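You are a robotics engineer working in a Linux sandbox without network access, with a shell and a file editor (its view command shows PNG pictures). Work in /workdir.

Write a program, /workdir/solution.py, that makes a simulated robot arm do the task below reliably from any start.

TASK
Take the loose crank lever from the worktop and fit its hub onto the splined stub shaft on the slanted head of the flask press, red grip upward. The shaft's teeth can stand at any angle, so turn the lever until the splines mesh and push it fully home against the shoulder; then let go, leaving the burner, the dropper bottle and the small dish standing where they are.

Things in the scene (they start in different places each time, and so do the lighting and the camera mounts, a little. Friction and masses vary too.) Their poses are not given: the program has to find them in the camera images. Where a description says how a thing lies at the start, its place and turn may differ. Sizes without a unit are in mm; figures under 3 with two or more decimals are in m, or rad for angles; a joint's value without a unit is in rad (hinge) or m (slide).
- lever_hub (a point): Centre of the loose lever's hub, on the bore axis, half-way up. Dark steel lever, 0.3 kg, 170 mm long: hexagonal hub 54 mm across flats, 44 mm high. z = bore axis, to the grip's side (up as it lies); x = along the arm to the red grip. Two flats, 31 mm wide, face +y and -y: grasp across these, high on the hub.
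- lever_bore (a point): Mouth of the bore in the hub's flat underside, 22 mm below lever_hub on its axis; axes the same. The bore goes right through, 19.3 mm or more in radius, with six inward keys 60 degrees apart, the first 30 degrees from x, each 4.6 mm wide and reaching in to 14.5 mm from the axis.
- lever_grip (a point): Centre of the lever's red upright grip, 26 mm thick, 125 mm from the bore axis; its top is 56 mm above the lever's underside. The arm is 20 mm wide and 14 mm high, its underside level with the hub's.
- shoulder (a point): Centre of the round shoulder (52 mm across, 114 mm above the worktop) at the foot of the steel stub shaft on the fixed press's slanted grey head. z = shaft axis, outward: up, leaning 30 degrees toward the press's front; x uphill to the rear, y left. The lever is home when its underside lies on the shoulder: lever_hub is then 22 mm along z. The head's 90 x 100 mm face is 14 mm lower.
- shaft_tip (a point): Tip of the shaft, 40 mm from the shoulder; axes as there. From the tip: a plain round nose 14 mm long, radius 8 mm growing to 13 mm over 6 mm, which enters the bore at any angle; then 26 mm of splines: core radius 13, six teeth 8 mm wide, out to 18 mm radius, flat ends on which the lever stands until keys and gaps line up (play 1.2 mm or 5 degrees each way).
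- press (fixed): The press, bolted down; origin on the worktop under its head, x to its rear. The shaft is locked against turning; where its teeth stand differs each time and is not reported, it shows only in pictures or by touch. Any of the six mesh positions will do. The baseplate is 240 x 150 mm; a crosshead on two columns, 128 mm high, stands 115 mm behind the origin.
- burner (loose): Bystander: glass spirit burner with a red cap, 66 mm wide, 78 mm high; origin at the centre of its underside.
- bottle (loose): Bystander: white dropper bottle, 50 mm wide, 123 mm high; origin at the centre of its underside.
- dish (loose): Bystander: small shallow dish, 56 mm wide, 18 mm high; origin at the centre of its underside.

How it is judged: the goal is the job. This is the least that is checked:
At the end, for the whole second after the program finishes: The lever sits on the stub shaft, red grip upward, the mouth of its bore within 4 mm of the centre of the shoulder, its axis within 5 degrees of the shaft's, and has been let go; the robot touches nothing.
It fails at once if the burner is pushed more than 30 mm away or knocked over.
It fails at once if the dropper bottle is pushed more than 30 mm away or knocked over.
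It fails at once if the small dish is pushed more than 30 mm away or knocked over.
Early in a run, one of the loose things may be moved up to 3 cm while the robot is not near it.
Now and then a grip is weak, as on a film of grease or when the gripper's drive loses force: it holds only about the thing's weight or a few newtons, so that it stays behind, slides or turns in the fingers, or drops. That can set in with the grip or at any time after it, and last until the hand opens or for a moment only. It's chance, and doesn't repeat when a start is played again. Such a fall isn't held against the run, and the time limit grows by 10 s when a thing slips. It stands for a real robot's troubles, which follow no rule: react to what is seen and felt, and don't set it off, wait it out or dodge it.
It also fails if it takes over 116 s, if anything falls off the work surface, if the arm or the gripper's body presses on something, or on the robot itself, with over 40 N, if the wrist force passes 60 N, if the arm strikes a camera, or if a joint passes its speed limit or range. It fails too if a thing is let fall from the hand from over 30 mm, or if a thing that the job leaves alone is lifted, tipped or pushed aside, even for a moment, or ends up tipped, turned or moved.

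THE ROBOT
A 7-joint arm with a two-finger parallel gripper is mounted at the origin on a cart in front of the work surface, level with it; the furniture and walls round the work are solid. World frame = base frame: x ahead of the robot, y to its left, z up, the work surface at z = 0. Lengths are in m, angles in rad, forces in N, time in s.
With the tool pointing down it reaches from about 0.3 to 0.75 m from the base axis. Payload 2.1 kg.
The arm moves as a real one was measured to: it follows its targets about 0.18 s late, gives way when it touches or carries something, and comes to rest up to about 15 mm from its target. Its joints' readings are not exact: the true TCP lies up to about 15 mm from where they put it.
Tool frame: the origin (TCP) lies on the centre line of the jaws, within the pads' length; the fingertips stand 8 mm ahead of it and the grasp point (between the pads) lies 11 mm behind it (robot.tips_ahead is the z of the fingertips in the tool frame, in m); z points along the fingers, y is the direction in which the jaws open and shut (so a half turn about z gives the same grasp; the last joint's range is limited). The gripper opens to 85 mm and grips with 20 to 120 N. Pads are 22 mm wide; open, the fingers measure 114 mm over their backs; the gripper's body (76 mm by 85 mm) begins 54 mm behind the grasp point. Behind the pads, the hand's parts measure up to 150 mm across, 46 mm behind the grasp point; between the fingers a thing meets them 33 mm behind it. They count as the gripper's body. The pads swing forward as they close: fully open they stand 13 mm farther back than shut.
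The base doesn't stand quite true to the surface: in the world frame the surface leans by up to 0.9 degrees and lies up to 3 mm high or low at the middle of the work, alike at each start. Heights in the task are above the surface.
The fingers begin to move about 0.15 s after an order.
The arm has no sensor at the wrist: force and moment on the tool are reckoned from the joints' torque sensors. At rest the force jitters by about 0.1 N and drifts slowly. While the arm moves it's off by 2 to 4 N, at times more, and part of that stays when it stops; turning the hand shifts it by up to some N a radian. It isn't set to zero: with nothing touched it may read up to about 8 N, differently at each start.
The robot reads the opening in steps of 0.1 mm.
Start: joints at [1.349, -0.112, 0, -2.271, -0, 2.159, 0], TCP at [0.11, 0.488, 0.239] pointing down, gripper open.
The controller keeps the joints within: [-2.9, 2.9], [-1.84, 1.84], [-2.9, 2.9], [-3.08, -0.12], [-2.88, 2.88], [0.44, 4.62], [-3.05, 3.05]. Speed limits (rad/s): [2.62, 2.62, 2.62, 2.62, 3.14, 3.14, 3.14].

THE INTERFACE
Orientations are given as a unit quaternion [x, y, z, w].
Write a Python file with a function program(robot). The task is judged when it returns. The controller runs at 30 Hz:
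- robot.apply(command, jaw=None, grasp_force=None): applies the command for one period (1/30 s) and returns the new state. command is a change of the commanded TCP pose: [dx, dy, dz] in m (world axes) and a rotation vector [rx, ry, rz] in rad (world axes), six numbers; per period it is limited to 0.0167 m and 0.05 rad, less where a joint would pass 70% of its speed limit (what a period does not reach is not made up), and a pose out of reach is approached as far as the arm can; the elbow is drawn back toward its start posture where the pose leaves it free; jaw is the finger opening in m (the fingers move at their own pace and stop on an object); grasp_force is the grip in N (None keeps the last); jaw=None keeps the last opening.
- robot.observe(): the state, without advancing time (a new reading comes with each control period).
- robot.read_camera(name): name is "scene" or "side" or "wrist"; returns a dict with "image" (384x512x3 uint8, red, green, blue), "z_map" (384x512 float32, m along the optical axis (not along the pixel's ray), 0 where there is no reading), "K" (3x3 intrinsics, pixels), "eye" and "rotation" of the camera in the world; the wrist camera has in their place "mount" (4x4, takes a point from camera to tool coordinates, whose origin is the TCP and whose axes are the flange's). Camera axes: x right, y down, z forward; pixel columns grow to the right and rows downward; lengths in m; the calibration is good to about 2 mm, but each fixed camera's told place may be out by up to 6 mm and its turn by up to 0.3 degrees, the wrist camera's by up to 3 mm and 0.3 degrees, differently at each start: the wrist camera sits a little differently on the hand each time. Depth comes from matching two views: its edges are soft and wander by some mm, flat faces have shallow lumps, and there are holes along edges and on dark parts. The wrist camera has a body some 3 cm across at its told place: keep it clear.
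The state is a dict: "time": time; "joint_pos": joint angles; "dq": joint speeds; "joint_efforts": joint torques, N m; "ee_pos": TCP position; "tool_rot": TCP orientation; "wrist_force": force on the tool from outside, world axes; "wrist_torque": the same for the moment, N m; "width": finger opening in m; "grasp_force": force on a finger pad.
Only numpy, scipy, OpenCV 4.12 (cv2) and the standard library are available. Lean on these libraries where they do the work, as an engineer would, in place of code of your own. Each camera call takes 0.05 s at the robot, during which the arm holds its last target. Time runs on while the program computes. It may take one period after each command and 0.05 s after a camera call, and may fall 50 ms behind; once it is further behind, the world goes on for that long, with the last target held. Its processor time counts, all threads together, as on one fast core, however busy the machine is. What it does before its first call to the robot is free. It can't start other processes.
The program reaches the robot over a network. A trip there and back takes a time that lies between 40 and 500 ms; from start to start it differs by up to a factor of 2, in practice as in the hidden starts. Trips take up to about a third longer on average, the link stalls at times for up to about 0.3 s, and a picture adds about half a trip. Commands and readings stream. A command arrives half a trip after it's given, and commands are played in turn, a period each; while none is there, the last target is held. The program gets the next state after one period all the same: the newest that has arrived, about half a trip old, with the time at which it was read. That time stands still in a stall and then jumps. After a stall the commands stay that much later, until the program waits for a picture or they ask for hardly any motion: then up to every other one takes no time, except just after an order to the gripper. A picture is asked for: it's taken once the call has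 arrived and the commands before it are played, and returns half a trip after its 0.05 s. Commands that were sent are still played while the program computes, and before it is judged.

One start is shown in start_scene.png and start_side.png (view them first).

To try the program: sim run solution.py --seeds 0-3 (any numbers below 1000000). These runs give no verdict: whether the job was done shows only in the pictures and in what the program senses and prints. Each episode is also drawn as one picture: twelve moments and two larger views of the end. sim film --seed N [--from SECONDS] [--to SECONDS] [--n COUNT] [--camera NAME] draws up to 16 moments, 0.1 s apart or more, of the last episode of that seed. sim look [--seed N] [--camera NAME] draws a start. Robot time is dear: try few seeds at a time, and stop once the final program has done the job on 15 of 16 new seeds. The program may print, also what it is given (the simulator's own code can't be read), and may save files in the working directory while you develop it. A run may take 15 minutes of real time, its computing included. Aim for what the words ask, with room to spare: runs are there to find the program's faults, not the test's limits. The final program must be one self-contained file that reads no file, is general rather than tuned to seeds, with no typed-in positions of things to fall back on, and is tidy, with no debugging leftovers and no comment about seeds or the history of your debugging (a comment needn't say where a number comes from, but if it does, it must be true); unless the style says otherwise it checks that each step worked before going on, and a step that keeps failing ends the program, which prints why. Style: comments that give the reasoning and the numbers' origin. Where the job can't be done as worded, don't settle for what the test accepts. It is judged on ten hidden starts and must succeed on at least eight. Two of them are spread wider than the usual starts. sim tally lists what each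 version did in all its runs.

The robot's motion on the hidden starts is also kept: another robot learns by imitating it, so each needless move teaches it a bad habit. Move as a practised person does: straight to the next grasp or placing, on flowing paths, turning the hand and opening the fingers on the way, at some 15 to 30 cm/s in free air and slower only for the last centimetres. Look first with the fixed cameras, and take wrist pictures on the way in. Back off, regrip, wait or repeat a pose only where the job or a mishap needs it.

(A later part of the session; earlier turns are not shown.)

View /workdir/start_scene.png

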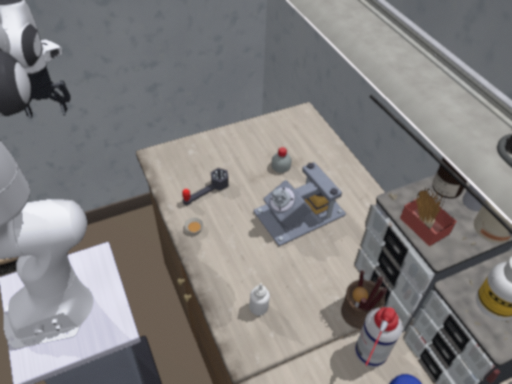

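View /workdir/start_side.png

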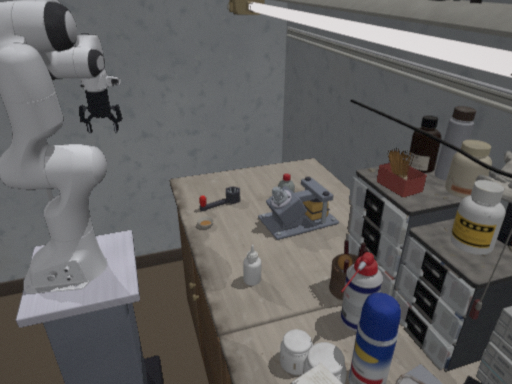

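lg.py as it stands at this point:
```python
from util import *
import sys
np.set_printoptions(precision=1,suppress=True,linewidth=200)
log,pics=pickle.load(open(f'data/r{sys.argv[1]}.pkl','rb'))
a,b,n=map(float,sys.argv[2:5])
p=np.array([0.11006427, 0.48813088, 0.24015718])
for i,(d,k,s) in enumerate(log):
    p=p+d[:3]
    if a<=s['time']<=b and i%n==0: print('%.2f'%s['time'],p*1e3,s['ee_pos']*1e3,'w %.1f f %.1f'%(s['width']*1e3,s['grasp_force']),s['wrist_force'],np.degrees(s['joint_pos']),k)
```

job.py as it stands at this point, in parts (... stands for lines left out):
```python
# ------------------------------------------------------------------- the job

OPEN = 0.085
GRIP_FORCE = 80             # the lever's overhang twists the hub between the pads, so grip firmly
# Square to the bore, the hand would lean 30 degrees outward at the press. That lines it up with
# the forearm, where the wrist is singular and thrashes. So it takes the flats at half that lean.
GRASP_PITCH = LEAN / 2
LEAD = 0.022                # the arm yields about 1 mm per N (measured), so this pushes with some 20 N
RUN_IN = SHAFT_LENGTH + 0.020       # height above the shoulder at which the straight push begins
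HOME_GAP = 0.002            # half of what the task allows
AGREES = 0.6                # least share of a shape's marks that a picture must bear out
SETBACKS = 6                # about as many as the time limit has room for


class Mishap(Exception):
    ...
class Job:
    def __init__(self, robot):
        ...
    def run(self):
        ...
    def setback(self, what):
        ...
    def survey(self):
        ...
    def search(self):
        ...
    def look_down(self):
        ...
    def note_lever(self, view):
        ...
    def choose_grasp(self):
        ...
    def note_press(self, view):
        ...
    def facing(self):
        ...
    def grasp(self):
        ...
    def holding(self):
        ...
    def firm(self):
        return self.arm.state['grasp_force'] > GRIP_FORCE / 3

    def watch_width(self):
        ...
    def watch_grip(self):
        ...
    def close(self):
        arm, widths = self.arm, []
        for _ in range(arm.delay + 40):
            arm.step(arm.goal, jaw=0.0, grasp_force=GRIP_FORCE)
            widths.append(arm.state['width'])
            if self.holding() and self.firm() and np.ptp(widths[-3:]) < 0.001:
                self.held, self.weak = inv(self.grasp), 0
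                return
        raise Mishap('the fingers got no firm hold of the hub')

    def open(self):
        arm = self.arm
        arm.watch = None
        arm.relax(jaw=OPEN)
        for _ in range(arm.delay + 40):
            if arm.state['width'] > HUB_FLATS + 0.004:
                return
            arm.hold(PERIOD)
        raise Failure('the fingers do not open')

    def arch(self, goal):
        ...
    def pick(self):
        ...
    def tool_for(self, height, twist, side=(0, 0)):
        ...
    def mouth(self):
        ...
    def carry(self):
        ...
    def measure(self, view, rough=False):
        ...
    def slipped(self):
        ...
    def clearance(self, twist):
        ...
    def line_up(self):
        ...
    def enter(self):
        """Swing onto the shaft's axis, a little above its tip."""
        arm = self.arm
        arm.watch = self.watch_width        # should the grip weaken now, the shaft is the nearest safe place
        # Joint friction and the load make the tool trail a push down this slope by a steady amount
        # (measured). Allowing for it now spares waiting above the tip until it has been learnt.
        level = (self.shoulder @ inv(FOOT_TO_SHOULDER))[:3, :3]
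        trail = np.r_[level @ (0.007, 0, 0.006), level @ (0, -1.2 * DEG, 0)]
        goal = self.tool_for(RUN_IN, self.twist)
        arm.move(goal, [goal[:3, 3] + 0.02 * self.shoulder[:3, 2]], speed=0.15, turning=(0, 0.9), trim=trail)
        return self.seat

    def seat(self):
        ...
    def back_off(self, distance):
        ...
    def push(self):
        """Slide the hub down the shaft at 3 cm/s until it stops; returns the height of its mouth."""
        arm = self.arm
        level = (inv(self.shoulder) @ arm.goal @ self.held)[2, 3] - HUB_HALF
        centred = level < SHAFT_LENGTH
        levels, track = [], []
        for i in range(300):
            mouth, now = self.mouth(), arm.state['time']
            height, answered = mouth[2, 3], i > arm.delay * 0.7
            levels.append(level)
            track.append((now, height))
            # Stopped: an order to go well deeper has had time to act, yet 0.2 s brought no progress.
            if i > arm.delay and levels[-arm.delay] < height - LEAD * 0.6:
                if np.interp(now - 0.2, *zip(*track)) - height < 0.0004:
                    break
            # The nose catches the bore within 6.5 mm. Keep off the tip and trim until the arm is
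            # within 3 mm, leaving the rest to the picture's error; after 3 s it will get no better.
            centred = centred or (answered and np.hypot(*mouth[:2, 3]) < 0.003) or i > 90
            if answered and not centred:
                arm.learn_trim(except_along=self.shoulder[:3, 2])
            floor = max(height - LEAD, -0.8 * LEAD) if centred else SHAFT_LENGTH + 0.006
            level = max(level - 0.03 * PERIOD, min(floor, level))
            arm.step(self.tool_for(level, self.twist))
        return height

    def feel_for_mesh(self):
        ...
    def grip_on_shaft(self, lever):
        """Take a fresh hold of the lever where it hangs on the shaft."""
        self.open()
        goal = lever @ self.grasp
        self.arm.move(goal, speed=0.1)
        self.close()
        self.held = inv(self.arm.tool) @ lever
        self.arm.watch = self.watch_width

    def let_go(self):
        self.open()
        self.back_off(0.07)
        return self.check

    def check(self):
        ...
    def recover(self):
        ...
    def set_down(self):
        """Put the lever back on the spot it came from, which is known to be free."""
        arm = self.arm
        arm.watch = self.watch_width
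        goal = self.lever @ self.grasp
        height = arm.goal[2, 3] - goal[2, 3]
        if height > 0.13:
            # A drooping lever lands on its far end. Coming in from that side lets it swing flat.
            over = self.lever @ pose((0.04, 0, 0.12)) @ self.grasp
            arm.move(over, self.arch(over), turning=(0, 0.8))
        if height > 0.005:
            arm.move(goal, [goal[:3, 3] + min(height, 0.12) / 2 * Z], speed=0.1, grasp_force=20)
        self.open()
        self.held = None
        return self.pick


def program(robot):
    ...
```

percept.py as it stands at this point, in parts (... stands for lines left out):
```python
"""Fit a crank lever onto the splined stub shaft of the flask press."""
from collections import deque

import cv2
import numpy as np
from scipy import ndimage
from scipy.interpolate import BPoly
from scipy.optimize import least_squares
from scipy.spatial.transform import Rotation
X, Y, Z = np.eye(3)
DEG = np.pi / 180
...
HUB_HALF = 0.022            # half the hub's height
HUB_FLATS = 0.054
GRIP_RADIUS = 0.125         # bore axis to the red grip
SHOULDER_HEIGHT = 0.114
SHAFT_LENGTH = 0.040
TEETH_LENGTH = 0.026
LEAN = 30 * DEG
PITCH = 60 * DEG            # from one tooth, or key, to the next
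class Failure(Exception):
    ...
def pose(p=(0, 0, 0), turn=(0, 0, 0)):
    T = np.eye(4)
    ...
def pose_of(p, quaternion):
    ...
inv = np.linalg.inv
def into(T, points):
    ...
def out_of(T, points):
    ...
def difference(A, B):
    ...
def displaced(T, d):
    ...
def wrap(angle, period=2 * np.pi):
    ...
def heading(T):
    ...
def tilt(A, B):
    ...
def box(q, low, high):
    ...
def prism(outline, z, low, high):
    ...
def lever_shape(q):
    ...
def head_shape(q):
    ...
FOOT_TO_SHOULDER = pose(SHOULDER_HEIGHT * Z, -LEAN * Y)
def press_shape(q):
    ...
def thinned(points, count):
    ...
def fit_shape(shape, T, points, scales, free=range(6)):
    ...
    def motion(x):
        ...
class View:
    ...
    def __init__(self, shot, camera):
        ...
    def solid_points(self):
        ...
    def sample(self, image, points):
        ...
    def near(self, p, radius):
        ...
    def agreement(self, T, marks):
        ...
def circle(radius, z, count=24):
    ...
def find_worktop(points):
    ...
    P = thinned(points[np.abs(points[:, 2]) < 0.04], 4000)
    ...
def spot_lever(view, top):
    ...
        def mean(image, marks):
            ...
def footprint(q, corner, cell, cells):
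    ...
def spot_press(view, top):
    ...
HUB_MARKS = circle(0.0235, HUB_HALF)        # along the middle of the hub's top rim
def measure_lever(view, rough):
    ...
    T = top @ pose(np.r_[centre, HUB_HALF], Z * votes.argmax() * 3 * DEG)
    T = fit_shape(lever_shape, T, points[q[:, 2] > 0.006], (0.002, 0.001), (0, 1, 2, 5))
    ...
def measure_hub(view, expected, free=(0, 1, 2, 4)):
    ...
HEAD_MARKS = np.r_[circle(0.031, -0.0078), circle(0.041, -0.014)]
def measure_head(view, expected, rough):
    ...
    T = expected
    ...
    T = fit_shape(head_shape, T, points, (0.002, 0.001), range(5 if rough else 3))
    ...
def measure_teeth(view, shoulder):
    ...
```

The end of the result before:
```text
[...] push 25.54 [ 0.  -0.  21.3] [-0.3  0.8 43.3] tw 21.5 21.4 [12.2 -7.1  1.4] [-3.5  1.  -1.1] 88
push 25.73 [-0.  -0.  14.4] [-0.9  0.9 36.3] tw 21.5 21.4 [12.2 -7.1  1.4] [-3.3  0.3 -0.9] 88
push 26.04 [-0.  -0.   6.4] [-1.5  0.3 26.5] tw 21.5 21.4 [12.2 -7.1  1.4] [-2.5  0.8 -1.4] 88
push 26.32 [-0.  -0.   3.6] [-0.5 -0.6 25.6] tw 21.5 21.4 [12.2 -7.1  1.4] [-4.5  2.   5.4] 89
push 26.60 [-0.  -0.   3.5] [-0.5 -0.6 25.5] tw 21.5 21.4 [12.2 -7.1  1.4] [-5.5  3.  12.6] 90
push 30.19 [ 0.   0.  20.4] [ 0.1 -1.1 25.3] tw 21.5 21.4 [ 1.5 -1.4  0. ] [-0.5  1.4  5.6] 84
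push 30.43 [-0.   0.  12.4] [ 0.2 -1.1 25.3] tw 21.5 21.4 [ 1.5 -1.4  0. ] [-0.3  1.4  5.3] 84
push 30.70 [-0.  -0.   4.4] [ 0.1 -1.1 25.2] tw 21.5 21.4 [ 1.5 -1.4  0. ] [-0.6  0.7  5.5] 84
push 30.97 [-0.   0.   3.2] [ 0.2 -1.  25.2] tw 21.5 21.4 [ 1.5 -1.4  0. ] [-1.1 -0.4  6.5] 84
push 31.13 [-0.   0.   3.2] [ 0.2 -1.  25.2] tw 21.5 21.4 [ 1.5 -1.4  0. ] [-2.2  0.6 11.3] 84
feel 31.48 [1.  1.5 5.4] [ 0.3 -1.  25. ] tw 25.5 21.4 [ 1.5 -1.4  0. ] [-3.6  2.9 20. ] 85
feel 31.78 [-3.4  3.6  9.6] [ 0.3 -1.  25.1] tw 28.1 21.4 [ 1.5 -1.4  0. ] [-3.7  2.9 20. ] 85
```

```bash
cd /workdir; python3 - <<'E'
def rep(a,b):
    global s
    assert s.count(a)==1,(s.count(a),a)
    s=s.replace(a,b)
s=open('job.py').read()
rep("speed=0.1, grasp_force=20)","speed=0.1, jaw=0.0, grasp_force=LIGHT_GRIP)")
rep("GRIP_FORCE / 3","GRIP_FORCE / 2")
rep("so grip firmly\n","so grip firmly\nLIGHT_GRIP = 20             # the least the gripper offers\n")
rep('''        for _ in range(arm.delay + 40):
            arm.step(arm.goal, jaw=0.0, grasp_force=GRIP_FORCE)
''','''        for i in range(arm.delay + 40):
            # The pads swing forward as they shut, so meet the hub lightly; that takes them 0.4 s.
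            arm.step(arm.goal, jaw=0.0, grasp_force=LIGHT_GRIP if i * PERIOD < 0.4 else GRIP_FORCE)
''')
rep("levels[-arm.delay] < height - LEAD * 0.6","levels[-arm.delay] < max(height, 0) - 0.6 * LEAD")
open('job.py','w').write(s)
E
cat > injA.py <<'E'

# fault injection: the grip drops to 20 N from mid-carry until the hand opens
_ap=Rec.apply;ST=[0]
def _a(s,d,**k):
    if ST[0]==0 and CUR[0]=='carry' and s.log[-1][2]['ee_pos'][2]>.15: ST[0]=1;k.update(jaw=0.0,grasp_force=20)
    return _ap(s,d,**k)
Rec.apply=_a
E
cat percept.py motion.py job.py rec.py injA.py > devA.py; sim run devA.py --seeds 110; sim film --seed 110 --from 7 --to 19 --n 16 --camera side
```

```text
seed 110: ran (18.91 s, 0.64 s of it while the program computed)
  peaks (forces smoothed over 0.04 s; joint_speed as a share of its limit): {'wrist_N': 12.13, 'joint_speed': 0.25}
  printed:
          spot_lever 0.85
          spot_press 0.77
      0.0-  0.4 survey press [629.2  65.9 110.7] 0 lever [517.6 304.9  20. ] -114 flip 1 delay 11
      0.4-  6.2 pick 
      6.2-  8.6 carry 
      9.6-  9.6 measure mouth [50.  27.5 72.8] lean [1.  0.6] tw 167.0/0.0 held [ 4.  -1.5 -3.7  0.3] trim [-4.4 -2.7  0.7]
      8.6-  9.6 line_up 
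      9.6- 10.8 enter 
     10.8- 14.1 push mouth [ 0.  -0.1 -0.2] lean [-0.8  0.3] tw 163.3/163.6 held [ 4.  -1.5 -3.7  0.3] trim [6.  1.2 1.4]
     14.8- 14.8 measure mouth [-1.3  1.4  0.2] lean [-0.5  0. ] tw 163.2/163.6 held [ 4.1 -1.3 -3.6 -0.1] trim [6.  1.2 1.4]
     14.8- 16.4 let_go 
          measure_head 0.84
    The lever is home: 0.2 mm from the shoulder, 0.1 degrees off.
     16.4- 17.4 check 
    saved 17
seed 110 drawn, picture: /workdir/pics/film_43_110.png
1 run
picture: /workdir/pics/part_0_110.png
```

```bash
cd /workdir; python3 lg.py 17 5.3 9 3 | cut -c1-84,140-
```

```text
5.41 [525.6 302.5  30.8] [527.3 304.4  44.5] w 84.9 f 0.0 [-2.3 -0.4  0.1] [ 41.8  3force': 20}
5.48 [525.6 302.5  30.7] [527.  304.3  39.7] w 84.9 f 0.0 [-3.1 -1.2  0.9] [ 41.7  3force': 20}
5.64 [525.6 302.6  30.7] [526.7 304.5  34.4] w 84.9 f 0.0 [-1.7 -1.3  0.6] [ 41.4  3force': 20}
5.74 [525.6 302.7  30.7] [526.6 304.6  33.7] w 84.9 f 0.0 [-1.1 -1.   0.7] [ 41.3  3force': 80}
5.83 [525.6 302.7  30.7] [526.7 304.7  33.6] w 79.4 f 0.0 [-1.2 -1.2  0.8] [ 41.1  3force': 80}
5.93 [525.6 302.7  30.7] [526.8 304.8  33.5] w 65.9 f 0.0 [-1.8 -1.2  1.3] [ 41.   3force': 80}
6.03 [525.6 302.7  30.7] [526.8 305.   33.6] w 53.8 f 22.5 [-2.7 -1.1 -1.7] [ 40.9  _force': 80}
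6.12 [525.6 302.7  30.7] [527.5 305.7  34.7] w 52.4 f 87.4 [-2.1 -0.9 -1.8] [ 40.8  _force': 80}
6.24 [524.7 302.   30.4] [527.  305.9  33.9] w 52.4 f 88.6 [-2.3  0.4  4. ] [ 40.7  
6.35 [523.8 301.3  33.8] [527.  305.9  33.9] w 52.4 f 88.2 [-3.2 -0.1  4.1] [ 40.6  
6.44 [523.2 300.7  43.7] [527.  305.9  33.9] w 52.4 f 88.2 [-3.3 -0.   3.9] [ 40.6  
6.50 [522.7 300.3  59.7] [527.  305.9  33.9] w 52.4 f 88.2 [-3.1  0.   4.2] [ 40.5  
6.64 [522.5 299.8  79. ] [527.1 305.9  33.9] w 52.4 f 88.3 [-3.1 -0.3  4.5] [ 40.4  
6.73 [522.4 299.2  98.6] [527.1 305.8  33.9] w 52.4 f 88.3 [-2.8 -0.1  3.6] [ 40.3  
6.83 [522.8 298.1 118.3] [527.2 305.9  34.1] w 52.4 f 88.0 [-2.   0.4 -0.2] [ 40.2  
6.90 [523.6 296.2 137.9] [527.4 305.8  34.4] w 52.4 f 87.6 [-2.6 -0.1 -2.4] [ 40.2  
7.03 [525.  293.1 157.4] [528.5 305.9  39.6] w 52.4 f 87.4 [-2.4 -1.7 -7.4] [ 40.1  
7.11 [527.3 288.  176.5] [529.1 305.9  49.4] w 52.4 f 87.4 [-2.2 -1.1 -6.5] [ 40.   
7.21 [531.1 280.2 194.6] [529.3 305.8  67.6] w 52.4 f 87.4 [-2.7 -0.8 -5.2] [ 40.   
7.33 [536.7 268.9 210.2] [528.8 305.2  93.6] w 52.4 f 87.4 [-2.2 -0.6 -5.1] [ 40.   
7.41 [543.8 254.8 222.5] [528.2 303.9 112.6] w 52.4 f 87.4 [-2.1 -1.3 -4.1] [ 39.9  
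7.53 [552.1 238.6 231.2] [527.8 301.1 137.6] w 52.4 f 87.4 [-3.4 -1.5 -4.9] [ 39.7  
7.62 [560.9 221.6 237.1] [529.2 298.2 155.8] w 52.4 f 87.4 [-2.5 -0.7 -5.3] [ 39.4  
7.71 [569.9 204.2 240.9] [532.9 293.8 173.2] w 52.4 f 87.4 [-3.1  0.1 -4.9] [ 39.   
7.82 [578.8 186.5 243.4] [540.4 285.6 192.7] w 52.4 f 87.4 [-3.1 -0.2 -4.4] [  38.5 
7.91 [587.8 168.7 244.9] [546.7 273.9 207.2] w 52.4 f 87.4 [-4.2  1.  -4.2] [  37.9 
8.03 [596.7 150.9 245.6] [557.2 253.3 222.6] w 52.4 f 87.4 [-3.3 -0.  -3.7] [  36.9 
8.14 [605.4 133.5 245.7] [567.9 232.8 231.1] w 52.4 f 87.4 [-3.4 -0.5 -3.6] [  35.8 
8.24 [612.9 118.4 245.5] [577.8 212.8 235.5] w 52.4 f 87.4 [-4.9 -1.  -4.2] [  34.6 
8.33 [618.6 106.7 245.1] [586.5 194.  237.5] w 52.4 f 87.4 [-4.2 -0.5 -4.3] [  33.4 
8.43 [622.3  99.1 244.9] [594.7 175.6 238.4] w 52.4 f 87.4 [-6.4 -0.2 -3.8] [  32.2 
8.53 [623.9  95.3 244.9] [603.4 155.3 238.4] w 52.4 f 87.4 [-6.3 -0.2 -4.4] [  30.6 
8.60 [624.2  94.3 245. ] [608.3 143.3 238. ] w 52.4 f 87.4 [-7.3 -0.8 -4.3] [  29.6 
8.72 [623.8  94.3 245.2] [616.3 123.5 237.1] w 52.4 f 87.3 [-7.5 -0.9 -3.6] [  27.8 
8.82 [623.6  94.3 245.2] [622.5 107.9 236. ] w 52.4 f 87.3 [-7.7  0.  -4.7] [  26.3 
8.93 [623.4  94.3 245.2] [626.7  96.8 234.8] w 52.4 f 87.3 [-7.3 -1.4 -4.8] [  25.
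```

```bash
cd /workdir; python3 - <<'E'
s=open('job.py').read()
s=s.replace("speed=0.1, jaw=0.0, grasp_force=LIGHT_GRIP)","speed=0.1)")
open('job.py','w').write(s)
E
cat > injA.py <<'E'

# fault injection: grip reads weak from mid-carry until the hand opens; then the lever is let slip just after lift-off
_ap=Rec.apply;ST=[0]
def _a(s,d,**k):
    if ST[0]==0 and CUR[0]=='carry' and s.log[-1][2]['ee_pos'][2]>.15: ST[0]=1
    if ST[0]==1 and k.get('jaw',0)>.06: ST[0]=2
    if ST[0]==2 and CUR[0]=='carry': ST[0]=3;k['jaw']=.07
    elif 3<=ST[0]<24:
        ST[0]+=1
        if ST[0]==24:k['jaw']=0.0
    st=_ap(s,d,**k)
    return dict(st,grasp_force=9.) if ST[0]==1 else st
Rec.apply=_a
E
cat percept.py motion.py job.py rec.py injA.py > devA.py; sim run devA.py --seeds 113; sim film --seed 113 --from 7 --to 24 --n 16 --camera side
```

View /workdir/pics/part_1_113.png

```text
seed 113: ran (39.53 s, 0.62 s of it while the program computed)
  peaks (forces smoothed over 0.04 s; joint_speed as a share of its limit): {'wrist_N': 14.47, 'joint_speed': 0.33}
  printed:
          spot_press 0.79
      0.0-  0.6 survey press [593.9  34.5 118.4] 2 lever [464.5 321.6  28.6] -46 flip 0 delay 15
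      0.6-  7.5 pick 
    Setback: the grip went weak
      9.3- 10.2 recover 
     10.2- 14.7 set_down 
     14.7- 18.9 pick 
    Setback: the lever left the fingers
     19.7- 20.6 recover 
     20.6- 25.3 pick 
     25.3- 27.7 carry 
     29.1- 29.1 measure mouth [58.9  6.7 84.1] lean [ 2.3 -1.1] tw -3.1/0.0 held [-3.5  1.3 -3.2  1.2] trim [-2.6  3.6 -0.3]
     27.7- 29.1 line_up 
     29.1- 30.2 enter 
     30.2- 34.1 push mouth [-1.7 -1.1 -0.4] lean [-0.3  0.2] tw -3.4/-3.9 held [-3.5  1.3 -3.2  1.2] trim [ 6.6 -0.   1.4]
          measure_head 0.82
     34.9- 34.9 measure mouth [-2.2  0.1  0.2] lean [-0.2  0.2] tw -3.4/-3.9 held [-3.5  1.4 -3.1  1.3] trim [ 6.6 -0.   1.4]
     34.9- 36.6 let_go 
    The lever is home: 0.0 mm from the shoulder, 0.2 degrees off.
     36.6- 37.8 check 
    saved 18
seed 113 drawn, picture: /workdir/pics/film_44_113.png
1 run
picture: /workdir/pics/part_1_113.png
```

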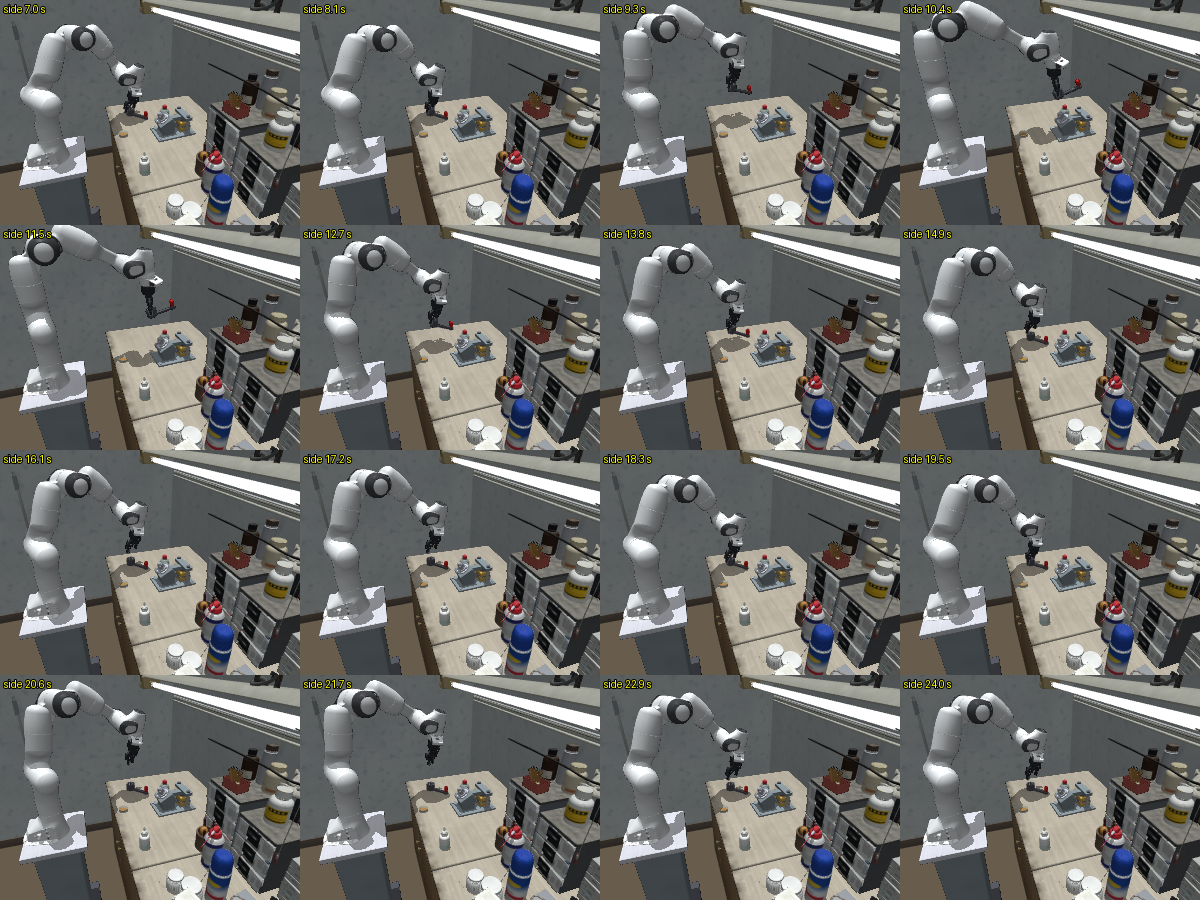

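```bash
cd /workdir; python3 - <<'E'
def rep(a,b):
    global s
    assert s.count(a)==1,(s.count(a),a)
    s=s.replace(a,b)
s=open('job.py').read()
a=s.index("        height = arm.goal[2, 3] - goal[2, 3]");b=s.index("        self.open()\n        self.held = None\n        return self.pick")
s=s[:a]+'''        way = (arm.goal - goal)[:3, 3]
        if way[2] > 0.16 or np.hypot(*way[:2]) > 0.04:
            # A drooping lever lands on its far end. Coming in from that side lets it swing flat.
            over = self.lever @ pose((0.035, 0, 0.145)) @ self.grasp
            arm.move(over, self.arch(over), turning=(0, 0.8))
        if way[2] > 0.005:
            arm.move(goal, [goal[:3, 3] + min(way[2], 0.145) / 2 * Z], speed=0.12)
'''+s[b:]
rep('''        arm, widths = self.arm, []
        for i in range(arm.delay + 40):''','''        arm, widths = self.arm, []
        self.held, self.weak = inv(self.grasp), 0
        for i in range(arm.delay + 35):''')
rep("                self.held, self.weak = inv(self.grasp), 0\n                return","                return")
rep("so this pushes with some 20 N","so this pushes with 20 to 30 N")
rep('''        # Joint friction and the load make the tool trail a push down this slope by a steady amount
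        # (measured). Allowing for it now spares waiting above the tip until it has been learnt.''','''        # Joint friction and the load leave the tool short and low by much the same amount on every
        # such approach (measured). Allowing for it spares waiting above the tip while it is learnt.''')
open('job.py','w').write(s)
s=open('percept.py').read()
rep('''"""Fit a crank lever onto the splined stub shaft of the flask press."""''','''"""Fit the crank lever onto the splined stub shaft of the flask press.

A fixed camera finds lever and press roughly. A wrist picture on the way down places the lever
for the grasp. A second one, above the press, shows the held hub, the shaft and its teeth, so the
lever is turned to mesh before it arrives; turning to and fro by touch is the fallback. Pictures
before and after letting go confirm that the hub is home. Wrist pictures are judged by depth
alone, as the hand's own shadow spoils their colours.
"""''')
open('percept.py','w').write(s)
E
cat percept.py motion.py job.py > solution.py; awk 'length>120' solution.py; python3 -m pyflakes solution.py 2>/dev/null; sed -n '/^# ---* moving/,$p' solution.py
```

```text
# -------------------------------------------------------------------- moving

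PERIOD = 1 / 30
LAG = 0.18                  # the arm follows its targets this late
CRUISE = 0.27               # m/s in free air
SPIN = 1.25                 # rad/s; a command may turn by 1.5 at most
FINGERS_DOWN = pose(turn=np.pi * X)
REACH = np.array([1, 1, 1, 0.2, 0.2, 0.2])      # weighs a turn like the shift it makes 0.2 m away


# The arm's links (modified Denavit-Hartenberg: twist, length, offset); they reproduce its TCP reading.
LINKS = [(0, 0, 0.333), (-90, 0, 0), (90, 0, 0.316), (90, 0.0825, 0), (-90, -0.0825, 0.384),
         (90, 0, 0), (90, 0.088, 0.2724)]
# True joint angles less their readings, calibrated from 26 wrist pictures of press and worktop.
# Left in, they put the hub some 5 mm aside on its way from the last picture to the shaft.
JOINT_OFFSETS = np.array([0.24, -0.04, -0.05, -0.50, 1.46, -0.53, 0.91]) * DEG


def forward_kinematics(joints):
    T = np.eye(4)
    for (twist, length, offset), angle in zip(LINKS, joints):
        ct, st, c, s = np.cos(twist * DEG), np.sin(twist * DEG), np.cos(angle), np.sin(angle)
        T = T @ [[c, -s, 0, length], [s * ct, c * ct, -st, -st * offset],
                 [s * st, c * st, ct, ct * offset], [0, 0, 0, 1]]
    return T


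def ease(u):
    u = np.clip(u, 0, 1)
    return u * u * (3 - 2 * u)


def lean_and_yaw(T):
    """Split a tool pose into the fingers' lean from straight down and the hand's yaw.

    The yaw is counted within half a turn of the hand's bearing from the base, as the last
    joint is, so that blending two yaws never winds that joint through its stop.
    """
    axis = np.cross(-Z, T[:3, 2])
    lean = axis / np.sinc(tilt(T, FINGERS_DOWN) / np.pi)
    bearing = np.arctan2(T[1, 3], T[0, 3])
    return np.r_[lean, bearing + wrap(heading(pose(turn=-lean) @ T) - bearing)]


class Arm:
    """Streams tool poses to the robot and trims away the steady miss of its compliant joints."""

    def __init__(self, robot):
        self.robot = robot
        self.take(robot.observe())
        self.goal = self.tool       # where the tool is wanted
        self.sent = self.reading    # the controller's target
        self.trim, self.motion = np.zeros(6), np.zeros(6)
        self.history = deque([self.sent] * 45, maxlen=45)
        self.trips = []
        self.watch = None           # called after each period; raises to break off a move

    def take(self, state):
        """Note a new state: the tool's pose as read, the error of that reading, and the true pose."""
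        self.state, joints = state, state['joint_pos']
        self.reading = pose_of(state['ee_pos'], state['tool_rot'])
        self.error = difference(forward_kinematics(joints + JOINT_OFFSETS), forward_kinematics(joints))
        self.tool = displaced(self.reading, self.error)

    @property
    def delay(self):
        """Periods from giving a command to seeing its effect."""
        return int(np.clip((np.median(self.trips) + LAG) / PERIOD, 6, 30))

    def step(self, goal, **gripper):
        self.motion, self.goal = difference(goal, self.goal), goal
        d = difference(displaced(goal, self.trim - self.error), self.sent)
        # Stay inside the limits of one command, so that self.sent remains the controller's target.
        d /= max(1, np.linalg.norm(d[:3]) / 0.014, np.linalg.norm(d[3:]) / 0.045)
        self.take(self.robot.apply(d, **gripper))
        self.sent = displaced(self.sent, d)
        self.history.append(self.sent)
        if self.watch:
            self.watch()

    def learn_trim(self, except_along=np.zeros(3)):
        """Compare the reading with the command it answers, so that the link's delay cannot cause hunting.

        That command is the best match among those of about the right age. At speed the
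        comparison says more about inertia than about the steady miss, and counts for less.
        """
        past = np.array(self.history)[-self.delay - 8:-self.delay + 4]
        tool = self.reading
        misses = np.c_[past[:, :3, 3] - tool[:3, 3],
                       Rotation.from_matrix(past[:, :3, :3] @ tool[:3, :3].T).as_rotvec()]
        change = misses[np.linalg.norm((misses - self.trim) * REACH, axis=1).argmin()] - self.trim
        change[:3] -= except_along * (change[:3] @ except_along)
        speed = np.linalg.norm((misses[0] - misses[-1]) * REACH) / (len(past) * PERIOD)
        limit = np.repeat([0.02, 3 * DEG], 3)       # a little over the 15 mm it is said to miss by
        self.trim = np.clip(self.trim + change * 0.1 / (1 + (speed / 0.08) ** 2), -limit, limit)

    def move(self, goal, via=(), speed=CRUISE, turning=(0, 1), trim=None, **gripper):
        """One smooth move on the Bezier curve with the control points via.

        The hand turns on the way, between the two shares of the time given as turning. The trim
        is learnt as it goes, or led over to the given one if the miss at the goal is known.
        """
        knots = np.array([self.goal[:3, 3], *via, goal[:3, 3]])
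        curve = BPoly(knots[:, None], [0, 1])(np.linspace(0, 1, 100))
        along = np.r_[0, np.cumsum(np.linalg.norm(np.diff(curve, axis=0), axis=1))]
        first, last = lean_and_yaw(self.goal), lean_and_yaw(goal)
        # An eased turn peaks at 1.5 times its mean rate.
        begin, end = turning
        duration = max(along[-1] / speed + 0.55, 1.5 * np.linalg.norm(last - first) / SPIN / (end - begin))
        t = np.arange(1, int(duration / PERIOD) + 1) * PERIOD
        progress = np.cumsum(ease(t / 0.45) * ease((t[-1] + PERIOD - t) / 0.65))
        old_trim = self.trim
        for u, share in zip(t / t[-1], progress / progress[-1]):
            if trim is None:
                self.learn_trim()
            else:
                self.trim = old_trim + (trim - old_trim) * share
            angles = first + (last - first) * ease((u - begin) / (end - begin))
            p = [np.interp(share * along[-1], along, c) for c in curve.T]
            self.step(pose(p, angles[:3]) @ pose(turn=angles[3] * Z) @ FINGERS_DOWN, **gripper)

    def brake(self):
        """Run a move that was broken off smoothly to a stop."""
        for _ in range(8):
            self.step(displaced(self.goal, 0.65 * self.motion))

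    def relax(self, **gripper):
        """Stop pressing: draw the target back to where the tool is."""
        start, self.trim = displaced(self.sent, self.error), np.zeros(6)
        way = difference(self.tool, start)
        for u in np.linspace(0, 1, 9)[1:]:
            self.step(displaced(start, way * ease(u)), **gripper)

    def hold(self, seconds):
        for _ in range(round(seconds / PERIOD)):
            self.step(self.goal)

    def look(self, camera='wrist', settle=True):
        if camera == 'wrist' and settle:
            self.hold(2 * LAG)      # the picture must fit the pose that is read just after it
        asked = self.state['time']
        shot = self.robot.read_camera(camera)
        self.take(self.robot.observe())
        # A picture takes one and a half trips and 0.05 s.
        self.trips.append((self.state['time'] - asked - 0.05) / 1.5)
        self.history.extend([self.sent] * self.delay)
        if camera == 'wrist':
            return View(shot, self.tool @ shot['mount'])
        return View(shot, pose_of(shot['eye'], shot['rotation']))


# ------------------------------------------------------------------- the job

OPEN = 0.085
GRIP_FORCE = 80             # the lever's overhang twists the hub between the pads, so grip firmly
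LIGHT_GRIP = 20             # the least the gripper offers
# Square to the bore, the hand would lean 30 degrees outward at the press. That lines it up with
# the forearm, where the wrist is singular and thrashes. So it takes the flats at half that lean.
GRASP_PITCH = LEAN / 2
LEAD = 0.022                # the arm yields about 1 mm per N (measured), so this pushes with 20 to 30 N
RUN_IN = SHAFT_LENGTH + 0.020       # height above the shoulder at which the straight push begins
HOME_GAP = 0.002            # half of what the task allows
AGREES = 0.6                # least share of a shape's marks that a picture must bear out
SETBACKS = 6                # about as many as the time limit has room for


class Mishap(Exception):
    """The lever is not in the hand as it should be."""


class Job:
    def __init__(self, robot):
        self.arm = Arm(robot)
        self.top = None         # frame on the worktop
        self.obstacles = None   # points on the things round the press
        self.far_side = None    # the way to the ground that the press hides from the fixed cameras
        self.shoulder = None    # pose of the shoulder
        self.lever = None       # pose of the lever on the worktop, if known
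        self.flipped = False    # whether the lever's arm points to the camera's side of the hand
        self.held = None        # pose of the lever in the tool frame
        self.twist = None       # angle of the lever about the shaft at which it meshes
        self.weak = 0           # periods for which the grip has been weak
        self.setbacks = 0

    def run(self):
        step = self.survey
        while step:             # each step checks its result and names the next
            try:
                step = step()
            except Mishap as what:
                self.setback(what)
                step = self.recover

    def setback(self, what):
        print('Setback:', what)
        self.setbacks += 1
        if self.setbacks > SETBACKS:
            raise Failure(f'{self.setbacks} setbacks, the last being that {what}')

    # Finding things with the fixed cameras.

    def survey(self):
        for camera in ('scene', 'side'):
            view = self.arm.look(camera)
            self.top = find_worktop(view.near(0.55 * X, 0.45))      # the middle of the arm's reach
            if self.lever is None:
                self.note_lever(view)
            if self.shoulder is None:
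                self.note_press(view)
            if self.lever is not None and self.shoulder is not None:
                return self.pick
        if self.shoulder is None:
            raise Failure('the fixed cameras do not show the press')
        return self.look_down

    def search(self):
        """Find the lever again after it has fallen."""
        self.lever = None
        for camera in ('scene', 'side'):
            if self.note_lever(self.arm.look(camera)):
                return self.pick
        return self.look_down

    def look_down(self):
        """The press or the arm hides the lever: look from high over the ground behind the press."""
        arm = self.arm
        spot = self.shoulder[:3, 3] * (1, 1, 0) + 0.12 * self.far_side
        goal = pose(spot + 0.3 * Z) @ FINGERS_DOWN
        arm.move(goal, self.arch(goal)[:1], turning=(0.2, 1), jaw=OPEN)
        if any(self.note_lever(arm.look(camera)) for camera in ('wrist', 'scene', 'side')):
            return self.pick
        raise Failure('no camera shows the lever standing upright on the worktop')

    def note_lever(self, view):
        lever, score = spot_lever(view, self.top)
        if score < 0.5:
            return False
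        self.lever = lever
        self.choose_grasp()
        return True

    def choose_grasp(self):
        """Of the two grasps, take the one that turns the hand less from its bearing from the base."""
        bearing = np.arctan2(self.lever[1, 3], self.lever[0, 3])
        self.flipped = abs(wrap(heading(self.lever) - bearing)) > 100 * DEG

    def note_press(self, view):
        shoulder, score = spot_press(view, self.top)
        if score < 0.4:
            return
        self.shoulder = shoulder
        sight = (shoulder - view.camera)[:3, 3] * (1, 1, 0)
        self.far_side = sight / np.linalg.norm(sight)
        # Obstacles are whatever stands round the baseplate.
        points = view.solid_points()
        x, y, z = into(shoulder @ inv(FOOT_TO_SHOULDER), points).T
        self.obstacles = points[(z > 0.025) & (np.hypot(x, y) < 0.25) & ((x < -0.055) | (np.abs(y) > 0.09))]

    # The hand.

    @property
    def facing(self):
        """Turn from the lever's frame to one whose x points away from the wrist camera."""
        return pose(turn=np.pi * self.flipped * Z)

    @property
    def grasp(self):
        """The tool in the lever's frame. The pads cover the upper 30 mm or so of the flats."""
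        return self.facing @ pose(0.008 * Z, GRASP_PITCH * Y) @ pose(-0.008 * Z) @ FINGERS_DOWN

    def holding(self):
        return abs(self.arm.state['width'] - HUB_FLATS) < 0.005

    def firm(self):
        return self.arm.state['grasp_force'] > GRIP_FORCE / 2

    def watch_width(self):
        if not self.holding():
            raise Mishap('the lever left the fingers')

    def watch_grip(self):
        self.watch_width()
        self.weak = 0 if self.firm() else self.weak + 1
        if self.weak * PERIOD > 0.25:       # what a briefer lapse did shows in the picture at the press
            raise Mishap('the grip went weak')

    def close(self):
        arm, widths = self.arm, []
        self.held, self.weak = inv(self.grasp), 0
        for i in range(arm.delay + 35):
            # The pads swing forward as they shut, so meet the hub lightly; that takes them 0.4 s.
            arm.step(arm.goal, jaw=0.0, grasp_force=LIGHT_GRIP if i * PERIOD < 0.4 else GRIP_FORCE)
            widths.append(arm.state['width'])
            if self.holding() and self.firm() and np.ptp(widths[-3:]) < 0.001:
                return
        raise Mishap('the fingers got no firm hold of the hub')

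    def open(self):
        arm = self.arm
        arm.watch = None
        arm.relax(jaw=OPEN)
        for _ in range(arm.delay + 40):
            if arm.state['width'] > HUB_FLATS + 0.004:
                return
            arm.hold(PERIOD)
        raise Failure('the fingers do not open')

    def arch(self, goal):
        """Control points of a path that leaves and arrives from above, over everything on the worktop."""
        ends = np.array([self.arm.goal[:3, 3], goal[:3, 3]])
        # At 0.3 m they lift the lever over the press's 0.15 m; a short way needs less.
        rise = np.clip(0.3 - ends[:, 2], 0, np.linalg.norm((ends[1] - ends[0])[:2]))
        return ends + np.outer(rise, Z)

    # The steps.

    def pick(self):
        arm = self.arm
        # Look from low down, so that nothing can shift unseen between the picture and the grasp.
        above = self.lever @ self.facing @ pose((0.015, 0, 0.068)) @ inv(self.facing) @ self.grasp
        low = arm.goal[2, 3] < 0.18
        arm.move(above, self.arch(above)[0 if low else 1:], turning=(0.3 * low, 0.9), jaw=OPEN)
        self.lever = measure_lever(arm.look(), self.lever)
        if self.lever is None:
            raise Mishap('the lever does not stand where it was expected')
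        goal = self.lever @ self.grasp
        if abs(wrap(heading(goal) - heading(arm.goal))) > 30 * DEG:
            self.setback('the lever points another way than it seemed to')
            self.choose_grasp()
            return self.pick
        arm.move(goal, [goal[:3, 3] + 0.055 * Z], speed=0.1, turning=(0, 0.6))
        self.close()
        return self.carry

    def tool_for(self, height, twist, side=(0, 0)):
        """Tool pose that has the bore's mouth this high above the shoulder."""
        return self.shoulder @ pose((*side, height + HUB_HALF), twist * Z) @ inv(self.held)

    def mouth(self):
        """Pose of the bore's mouth in the shoulder's frame, by the arm's readings."""
        return inv(self.shoulder) @ self.arm.tool @ self.held @ pose(-HUB_HALF * Z)

    def carry(self):
        """To a point about plumb above the shaft, from which the camera sees it past the hub."""
        arm = self.arm
        arm.watch = self.watch_grip
        # If the lever's arm is on the camera's side, stop a little to the left to see past that too.
        twist, side = (165 * DEG, (0.06, 0.035)) if self.flipped else (0, (0.065, 0))
        goal = self.tool_for(SHAFT_LENGTH + 0.055, twist, side)
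        lift = self.arch(goal)[0]
        arm.move(goal, [(arm.goal[:3, 3] + 3 * lift) / 4, lift], turning=(0.3, 1))
        return self.line_up

    def measure(self, view, rough=False):
        """Find hub and shoulder in one picture: errors of the camera's pose then cancel between them."""
        arm = self.arm
        hub, hub_agrees = measure_hub(view, arm.tool @ self.held)
        shoulder, head_agrees = measure_head(view, self.shoulder, rough)
        if head_agrees > AGREES:
            self.shoulder = shoulder
        elif rough:
            raise Failure('the wrist camera does not find the head of the press')
        if hub_agrees < AGREES:
            self.held = None
            raise Mishap('the hub is not seen between the pads')
        self.held = inv(arm.tool) @ hub

    def slipped(self):
        """Whether the hub has moved so far in the fingers that it must be taken anew."""
        shift = self.grasp @ self.held
        return np.linalg.norm(shift[:3, 3]) > 0.012 or tilt(shift, np.eye(4)) > 8 * DEG

    def clearance(self, twist):
        """Gap between the lever's arm, fitted at this angle, and the things that stand about."""
        gaps = lever_shape(into(self.shoulder @ pose(HUB_HALF * Z, twist * Z), self.obstacles))
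        return np.sort(np.r_[gaps, np.ones(8)])[7]      # a few stray points are no obstacle

    def line_up(self):
        arm = self.arm
        view = arm.look()
        self.measure(view, rough=True)
        if self.slipped():
            raise Mishap('the lever has slipped in the fingers')
        # The keys lie half a pitch either side of the lever's arm, so that must point along a tooth.
        # Take the nearest such angle that leaves 60 mm to the bystanders, which may have been moved.
        now = heading(self.mouth())
        nearest = now + wrap(measure_teeth(view, self.shoulder) - now, PITCH)
        self.twist = max((nearest, nearest - PITCH, nearest + PITCH),
                         key=lambda t: (min(self.clearance(t), 0.06), -abs(t - now)))
        return self.enter

    def enter(self):
        """Swing onto the shaft's axis, a little above its tip."""
        arm = self.arm
        arm.watch = self.watch_width        # should the grip weaken now, the shaft is the nearest safe place
        # Joint friction and the load leave the tool short and low by much the same amount on every
        # such approach (measured). Allowing for it spares waiting above the tip while it is learnt.
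        level = (self.shoulder @ inv(FOOT_TO_SHOULDER))[:3, :3]
        trail = np.r_[level @ (0.005, 0, 0.0045), level @ (0, -1.2 * DEG, 0)]
        goal = self.tool_for(RUN_IN, self.twist)
        arm.move(goal, [goal[:3, 3] + 0.02 * self.shoulder[:3, 2]], speed=0.15, turning=(0, 0.9), trim=trail)
        return self.seat

    def seat(self):
        arm = self.arm
        arm.watch = self.watch_width
        height = self.push()
        for _ in range(3):
            if not 0.005 < height < SHAFT_LENGTH - 0.006 or not self.feel_for_mesh():
                break
            height = self.push()
        # The arm's readings cannot tell a seated hub from one that slid up the pads: look.
        self.measure(arm.look(settle=False))
        mouth = self.mouth()
        on_shaft = mouth[2, 3] < SHAFT_LENGTH - 0.006 and np.hypot(*mouth[:2, 3]) < 0.008
        if on_shaft and mouth[2, 3] < HOME_GAP:
            return self.let_go
        if on_shaft:
            self.setback(f'the hub stops {mouth[2, 3] * 1000:.0f} mm short of the shoulder')
            if self.slipped() or not self.firm():
                self.grip_on_shaft(arm.tool @ self.held)
            return self.seat
        self.setback('the bore missed the nose of the shaft')
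        self.back_off(RUN_IN + 0.01 - mouth[2, 3])
        return self.set_down if self.slipped() else self.enter

    def back_off(self, distance):
        arm = self.arm
        arm.move(displaced(arm.tool, np.r_[distance * self.shoulder[:3, 2], 0, 0, 0]), speed=0.2, trim=np.zeros(6))

    def push(self):
        """Slide the hub down the shaft at 3 cm/s until it stops; returns the height of its mouth."""
        arm = self.arm
        level = (inv(self.shoulder) @ arm.goal @ self.held)[2, 3] - HUB_HALF
        centred = level < SHAFT_LENGTH
        levels, track = [], []
        for i in range(300):
            mouth, now = self.mouth(), arm.state['time']
            height, answered = mouth[2, 3], i > arm.delay * 0.7
            levels.append(level)
            track.append((now, height))
            # Stopped: an order to go well deeper has had time to act, yet 0.2 s brought no progress.
            if i > arm.delay and levels[-arm.delay] < max(height, 0) - 0.6 * LEAD:
                if np.interp(now - 0.2, *zip(*track)) - height < 0.0004:
                    break
            # The nose catches the bore within 6.5 mm. Keep off the tip and trim until the arm is
            # within 3 mm, leaving the rest to the picture's error; after 3 s it will get no better.
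            centred = centred or (answered and np.hypot(*mouth[:2, 3]) < 0.003) or i > 90
            if answered and not centred:
                arm.learn_trim(except_along=self.shoulder[:3, 2])
            floor = max(height - LEAD, -0.8 * LEAD) if centred else SHAFT_LENGTH + 0.006
            level = max(level - 0.03 * PERIOD, min(floor, level))
            arm.step(self.tool_for(level, self.twist))
        return height

    def feel_for_mesh(self):
        """The keys stand on the teeth: turn to and fro, ever wider, until the hub drops.

        At 20 degrees a second the 10 degrees of play stay open for half a second. A small circling
        goes with it, as a hub that leans on the nose has no play left.
        """
        arm = self.arm
        start = self.mouth()[2, 3]
        swings = np.array([0, 8, -8, 20, -20, 35, -35, 0]) * DEG
        times = np.r_[0, np.cumsum(np.abs(np.diff(swings)))] / (20 * DEG)
        for t in np.arange(0, times[-1], PERIOD):
            mouth = self.mouth()
            if mouth[2, 3] < start - 0.003:
                self.twist += wrap(heading(mouth) - self.twist)
                return True
            side = 0.005 * ease(2 * t) * np.array([np.cos(5 * t), np.sin(5 * t)])
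            level = start - LEAD * (1 - 0.3 * ease(2 * t))
            arm.step(self.tool_for(level, self.twist + np.interp(t, times, swings), side))
        return False

    def grip_on_shaft(self, lever):
        """Take a fresh hold of the lever where it hangs on the shaft."""
        self.open()
        goal = lever @ self.grasp
        self.arm.move(goal, speed=0.1)
        self.close()
        self.held = inv(self.arm.tool) @ lever
        self.arm.watch = self.watch_width

    def let_go(self):
        self.open()
        self.back_off(0.07)
        return self.check

    def check(self):
        """With the empty hand above the shaft, see where the lever is."""
        view = self.arm.look()
        shoulder, agrees = measure_head(view, self.shoulder, False)
        if agrees > AGREES:
            self.shoulder = shoulder
        lever, agrees = measure_hub(view, self.shoulder @ pose(HUB_HALF * Z, self.twist * Z), range(6))
        if agrees < AGREES:
            self.setback('the lever is not on the shaft')
            return self.search
        mouth = into(self.shoulder, out_of(lever, -HUB_HALF * Z))
        lean = tilt(lever, self.shoulder)
        if mouth[2] < HOME_GAP and lean < 4 * DEG:
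            print(f'The lever is home: {mouth[2] * 1000:.1f} mm from the shoulder, {lean / DEG:.1f} degrees off.')
            return None
        self.setback('the lever hangs on the shaft but is not home')
        self.twist = heading(inv(self.shoulder) @ lever)
        self.grip_on_shaft(lever)
        return self.seat

    # After a mishap.

    def recover(self):
        """Stop, let the readings catch up, and decide by what the hand still has."""
        arm = self.arm
        arm.watch = None
        arm.brake()
        arm.hold(arm.delay * PERIOD)
        tcp = arm.tool[:3, 3]
        from_shoulder = np.linalg.norm(tcp - self.shoulder[:3, 3])
        if self.twist is not None and from_shoulder < (0.056 if self.holding() else 0.1):
            return self.let_go              # the shaft carries it, or it may have fallen onto the shaft
        if self.holding():
            sound = self.held is not None and self.firm() and not self.slipped()
            return self.carry if sound else self.set_down
        self.held = None
        if self.lever is not None and np.linalg.norm((tcp - self.lever[:3, 3])[:2]) < 0.1:
            return self.pick                # it stayed behind, or fell where it had been
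        return self.search

    def set_down(self):
        """Put the lever back on the spot it came from, which is known to be free."""
        arm = self.arm
        arm.watch = self.watch_width
        goal = self.lever @ self.grasp
        way = (arm.goal - goal)[:3, 3]
        if way[2] > 0.16 or np.hypot(*way[:2]) > 0.04:
            # A drooping lever lands on its far end. Coming in from that side lets it swing flat.
            over = self.lever @ pose((0.035, 0, 0.145)) @ self.grasp
            arm.move(over, self.arch(over), turning=(0, 0.8))
        if way[2] > 0.005:
            arm.move(goal, [goal[:3, 3] + min(way[2], 0.145) / 2 * Z], speed=0.12)
        self.open()
        self.held = None
        return self.pick


def program(robot):
    try:
        Job(robot).run()
    except Failure as why:
        print('Stopped:', why)
```

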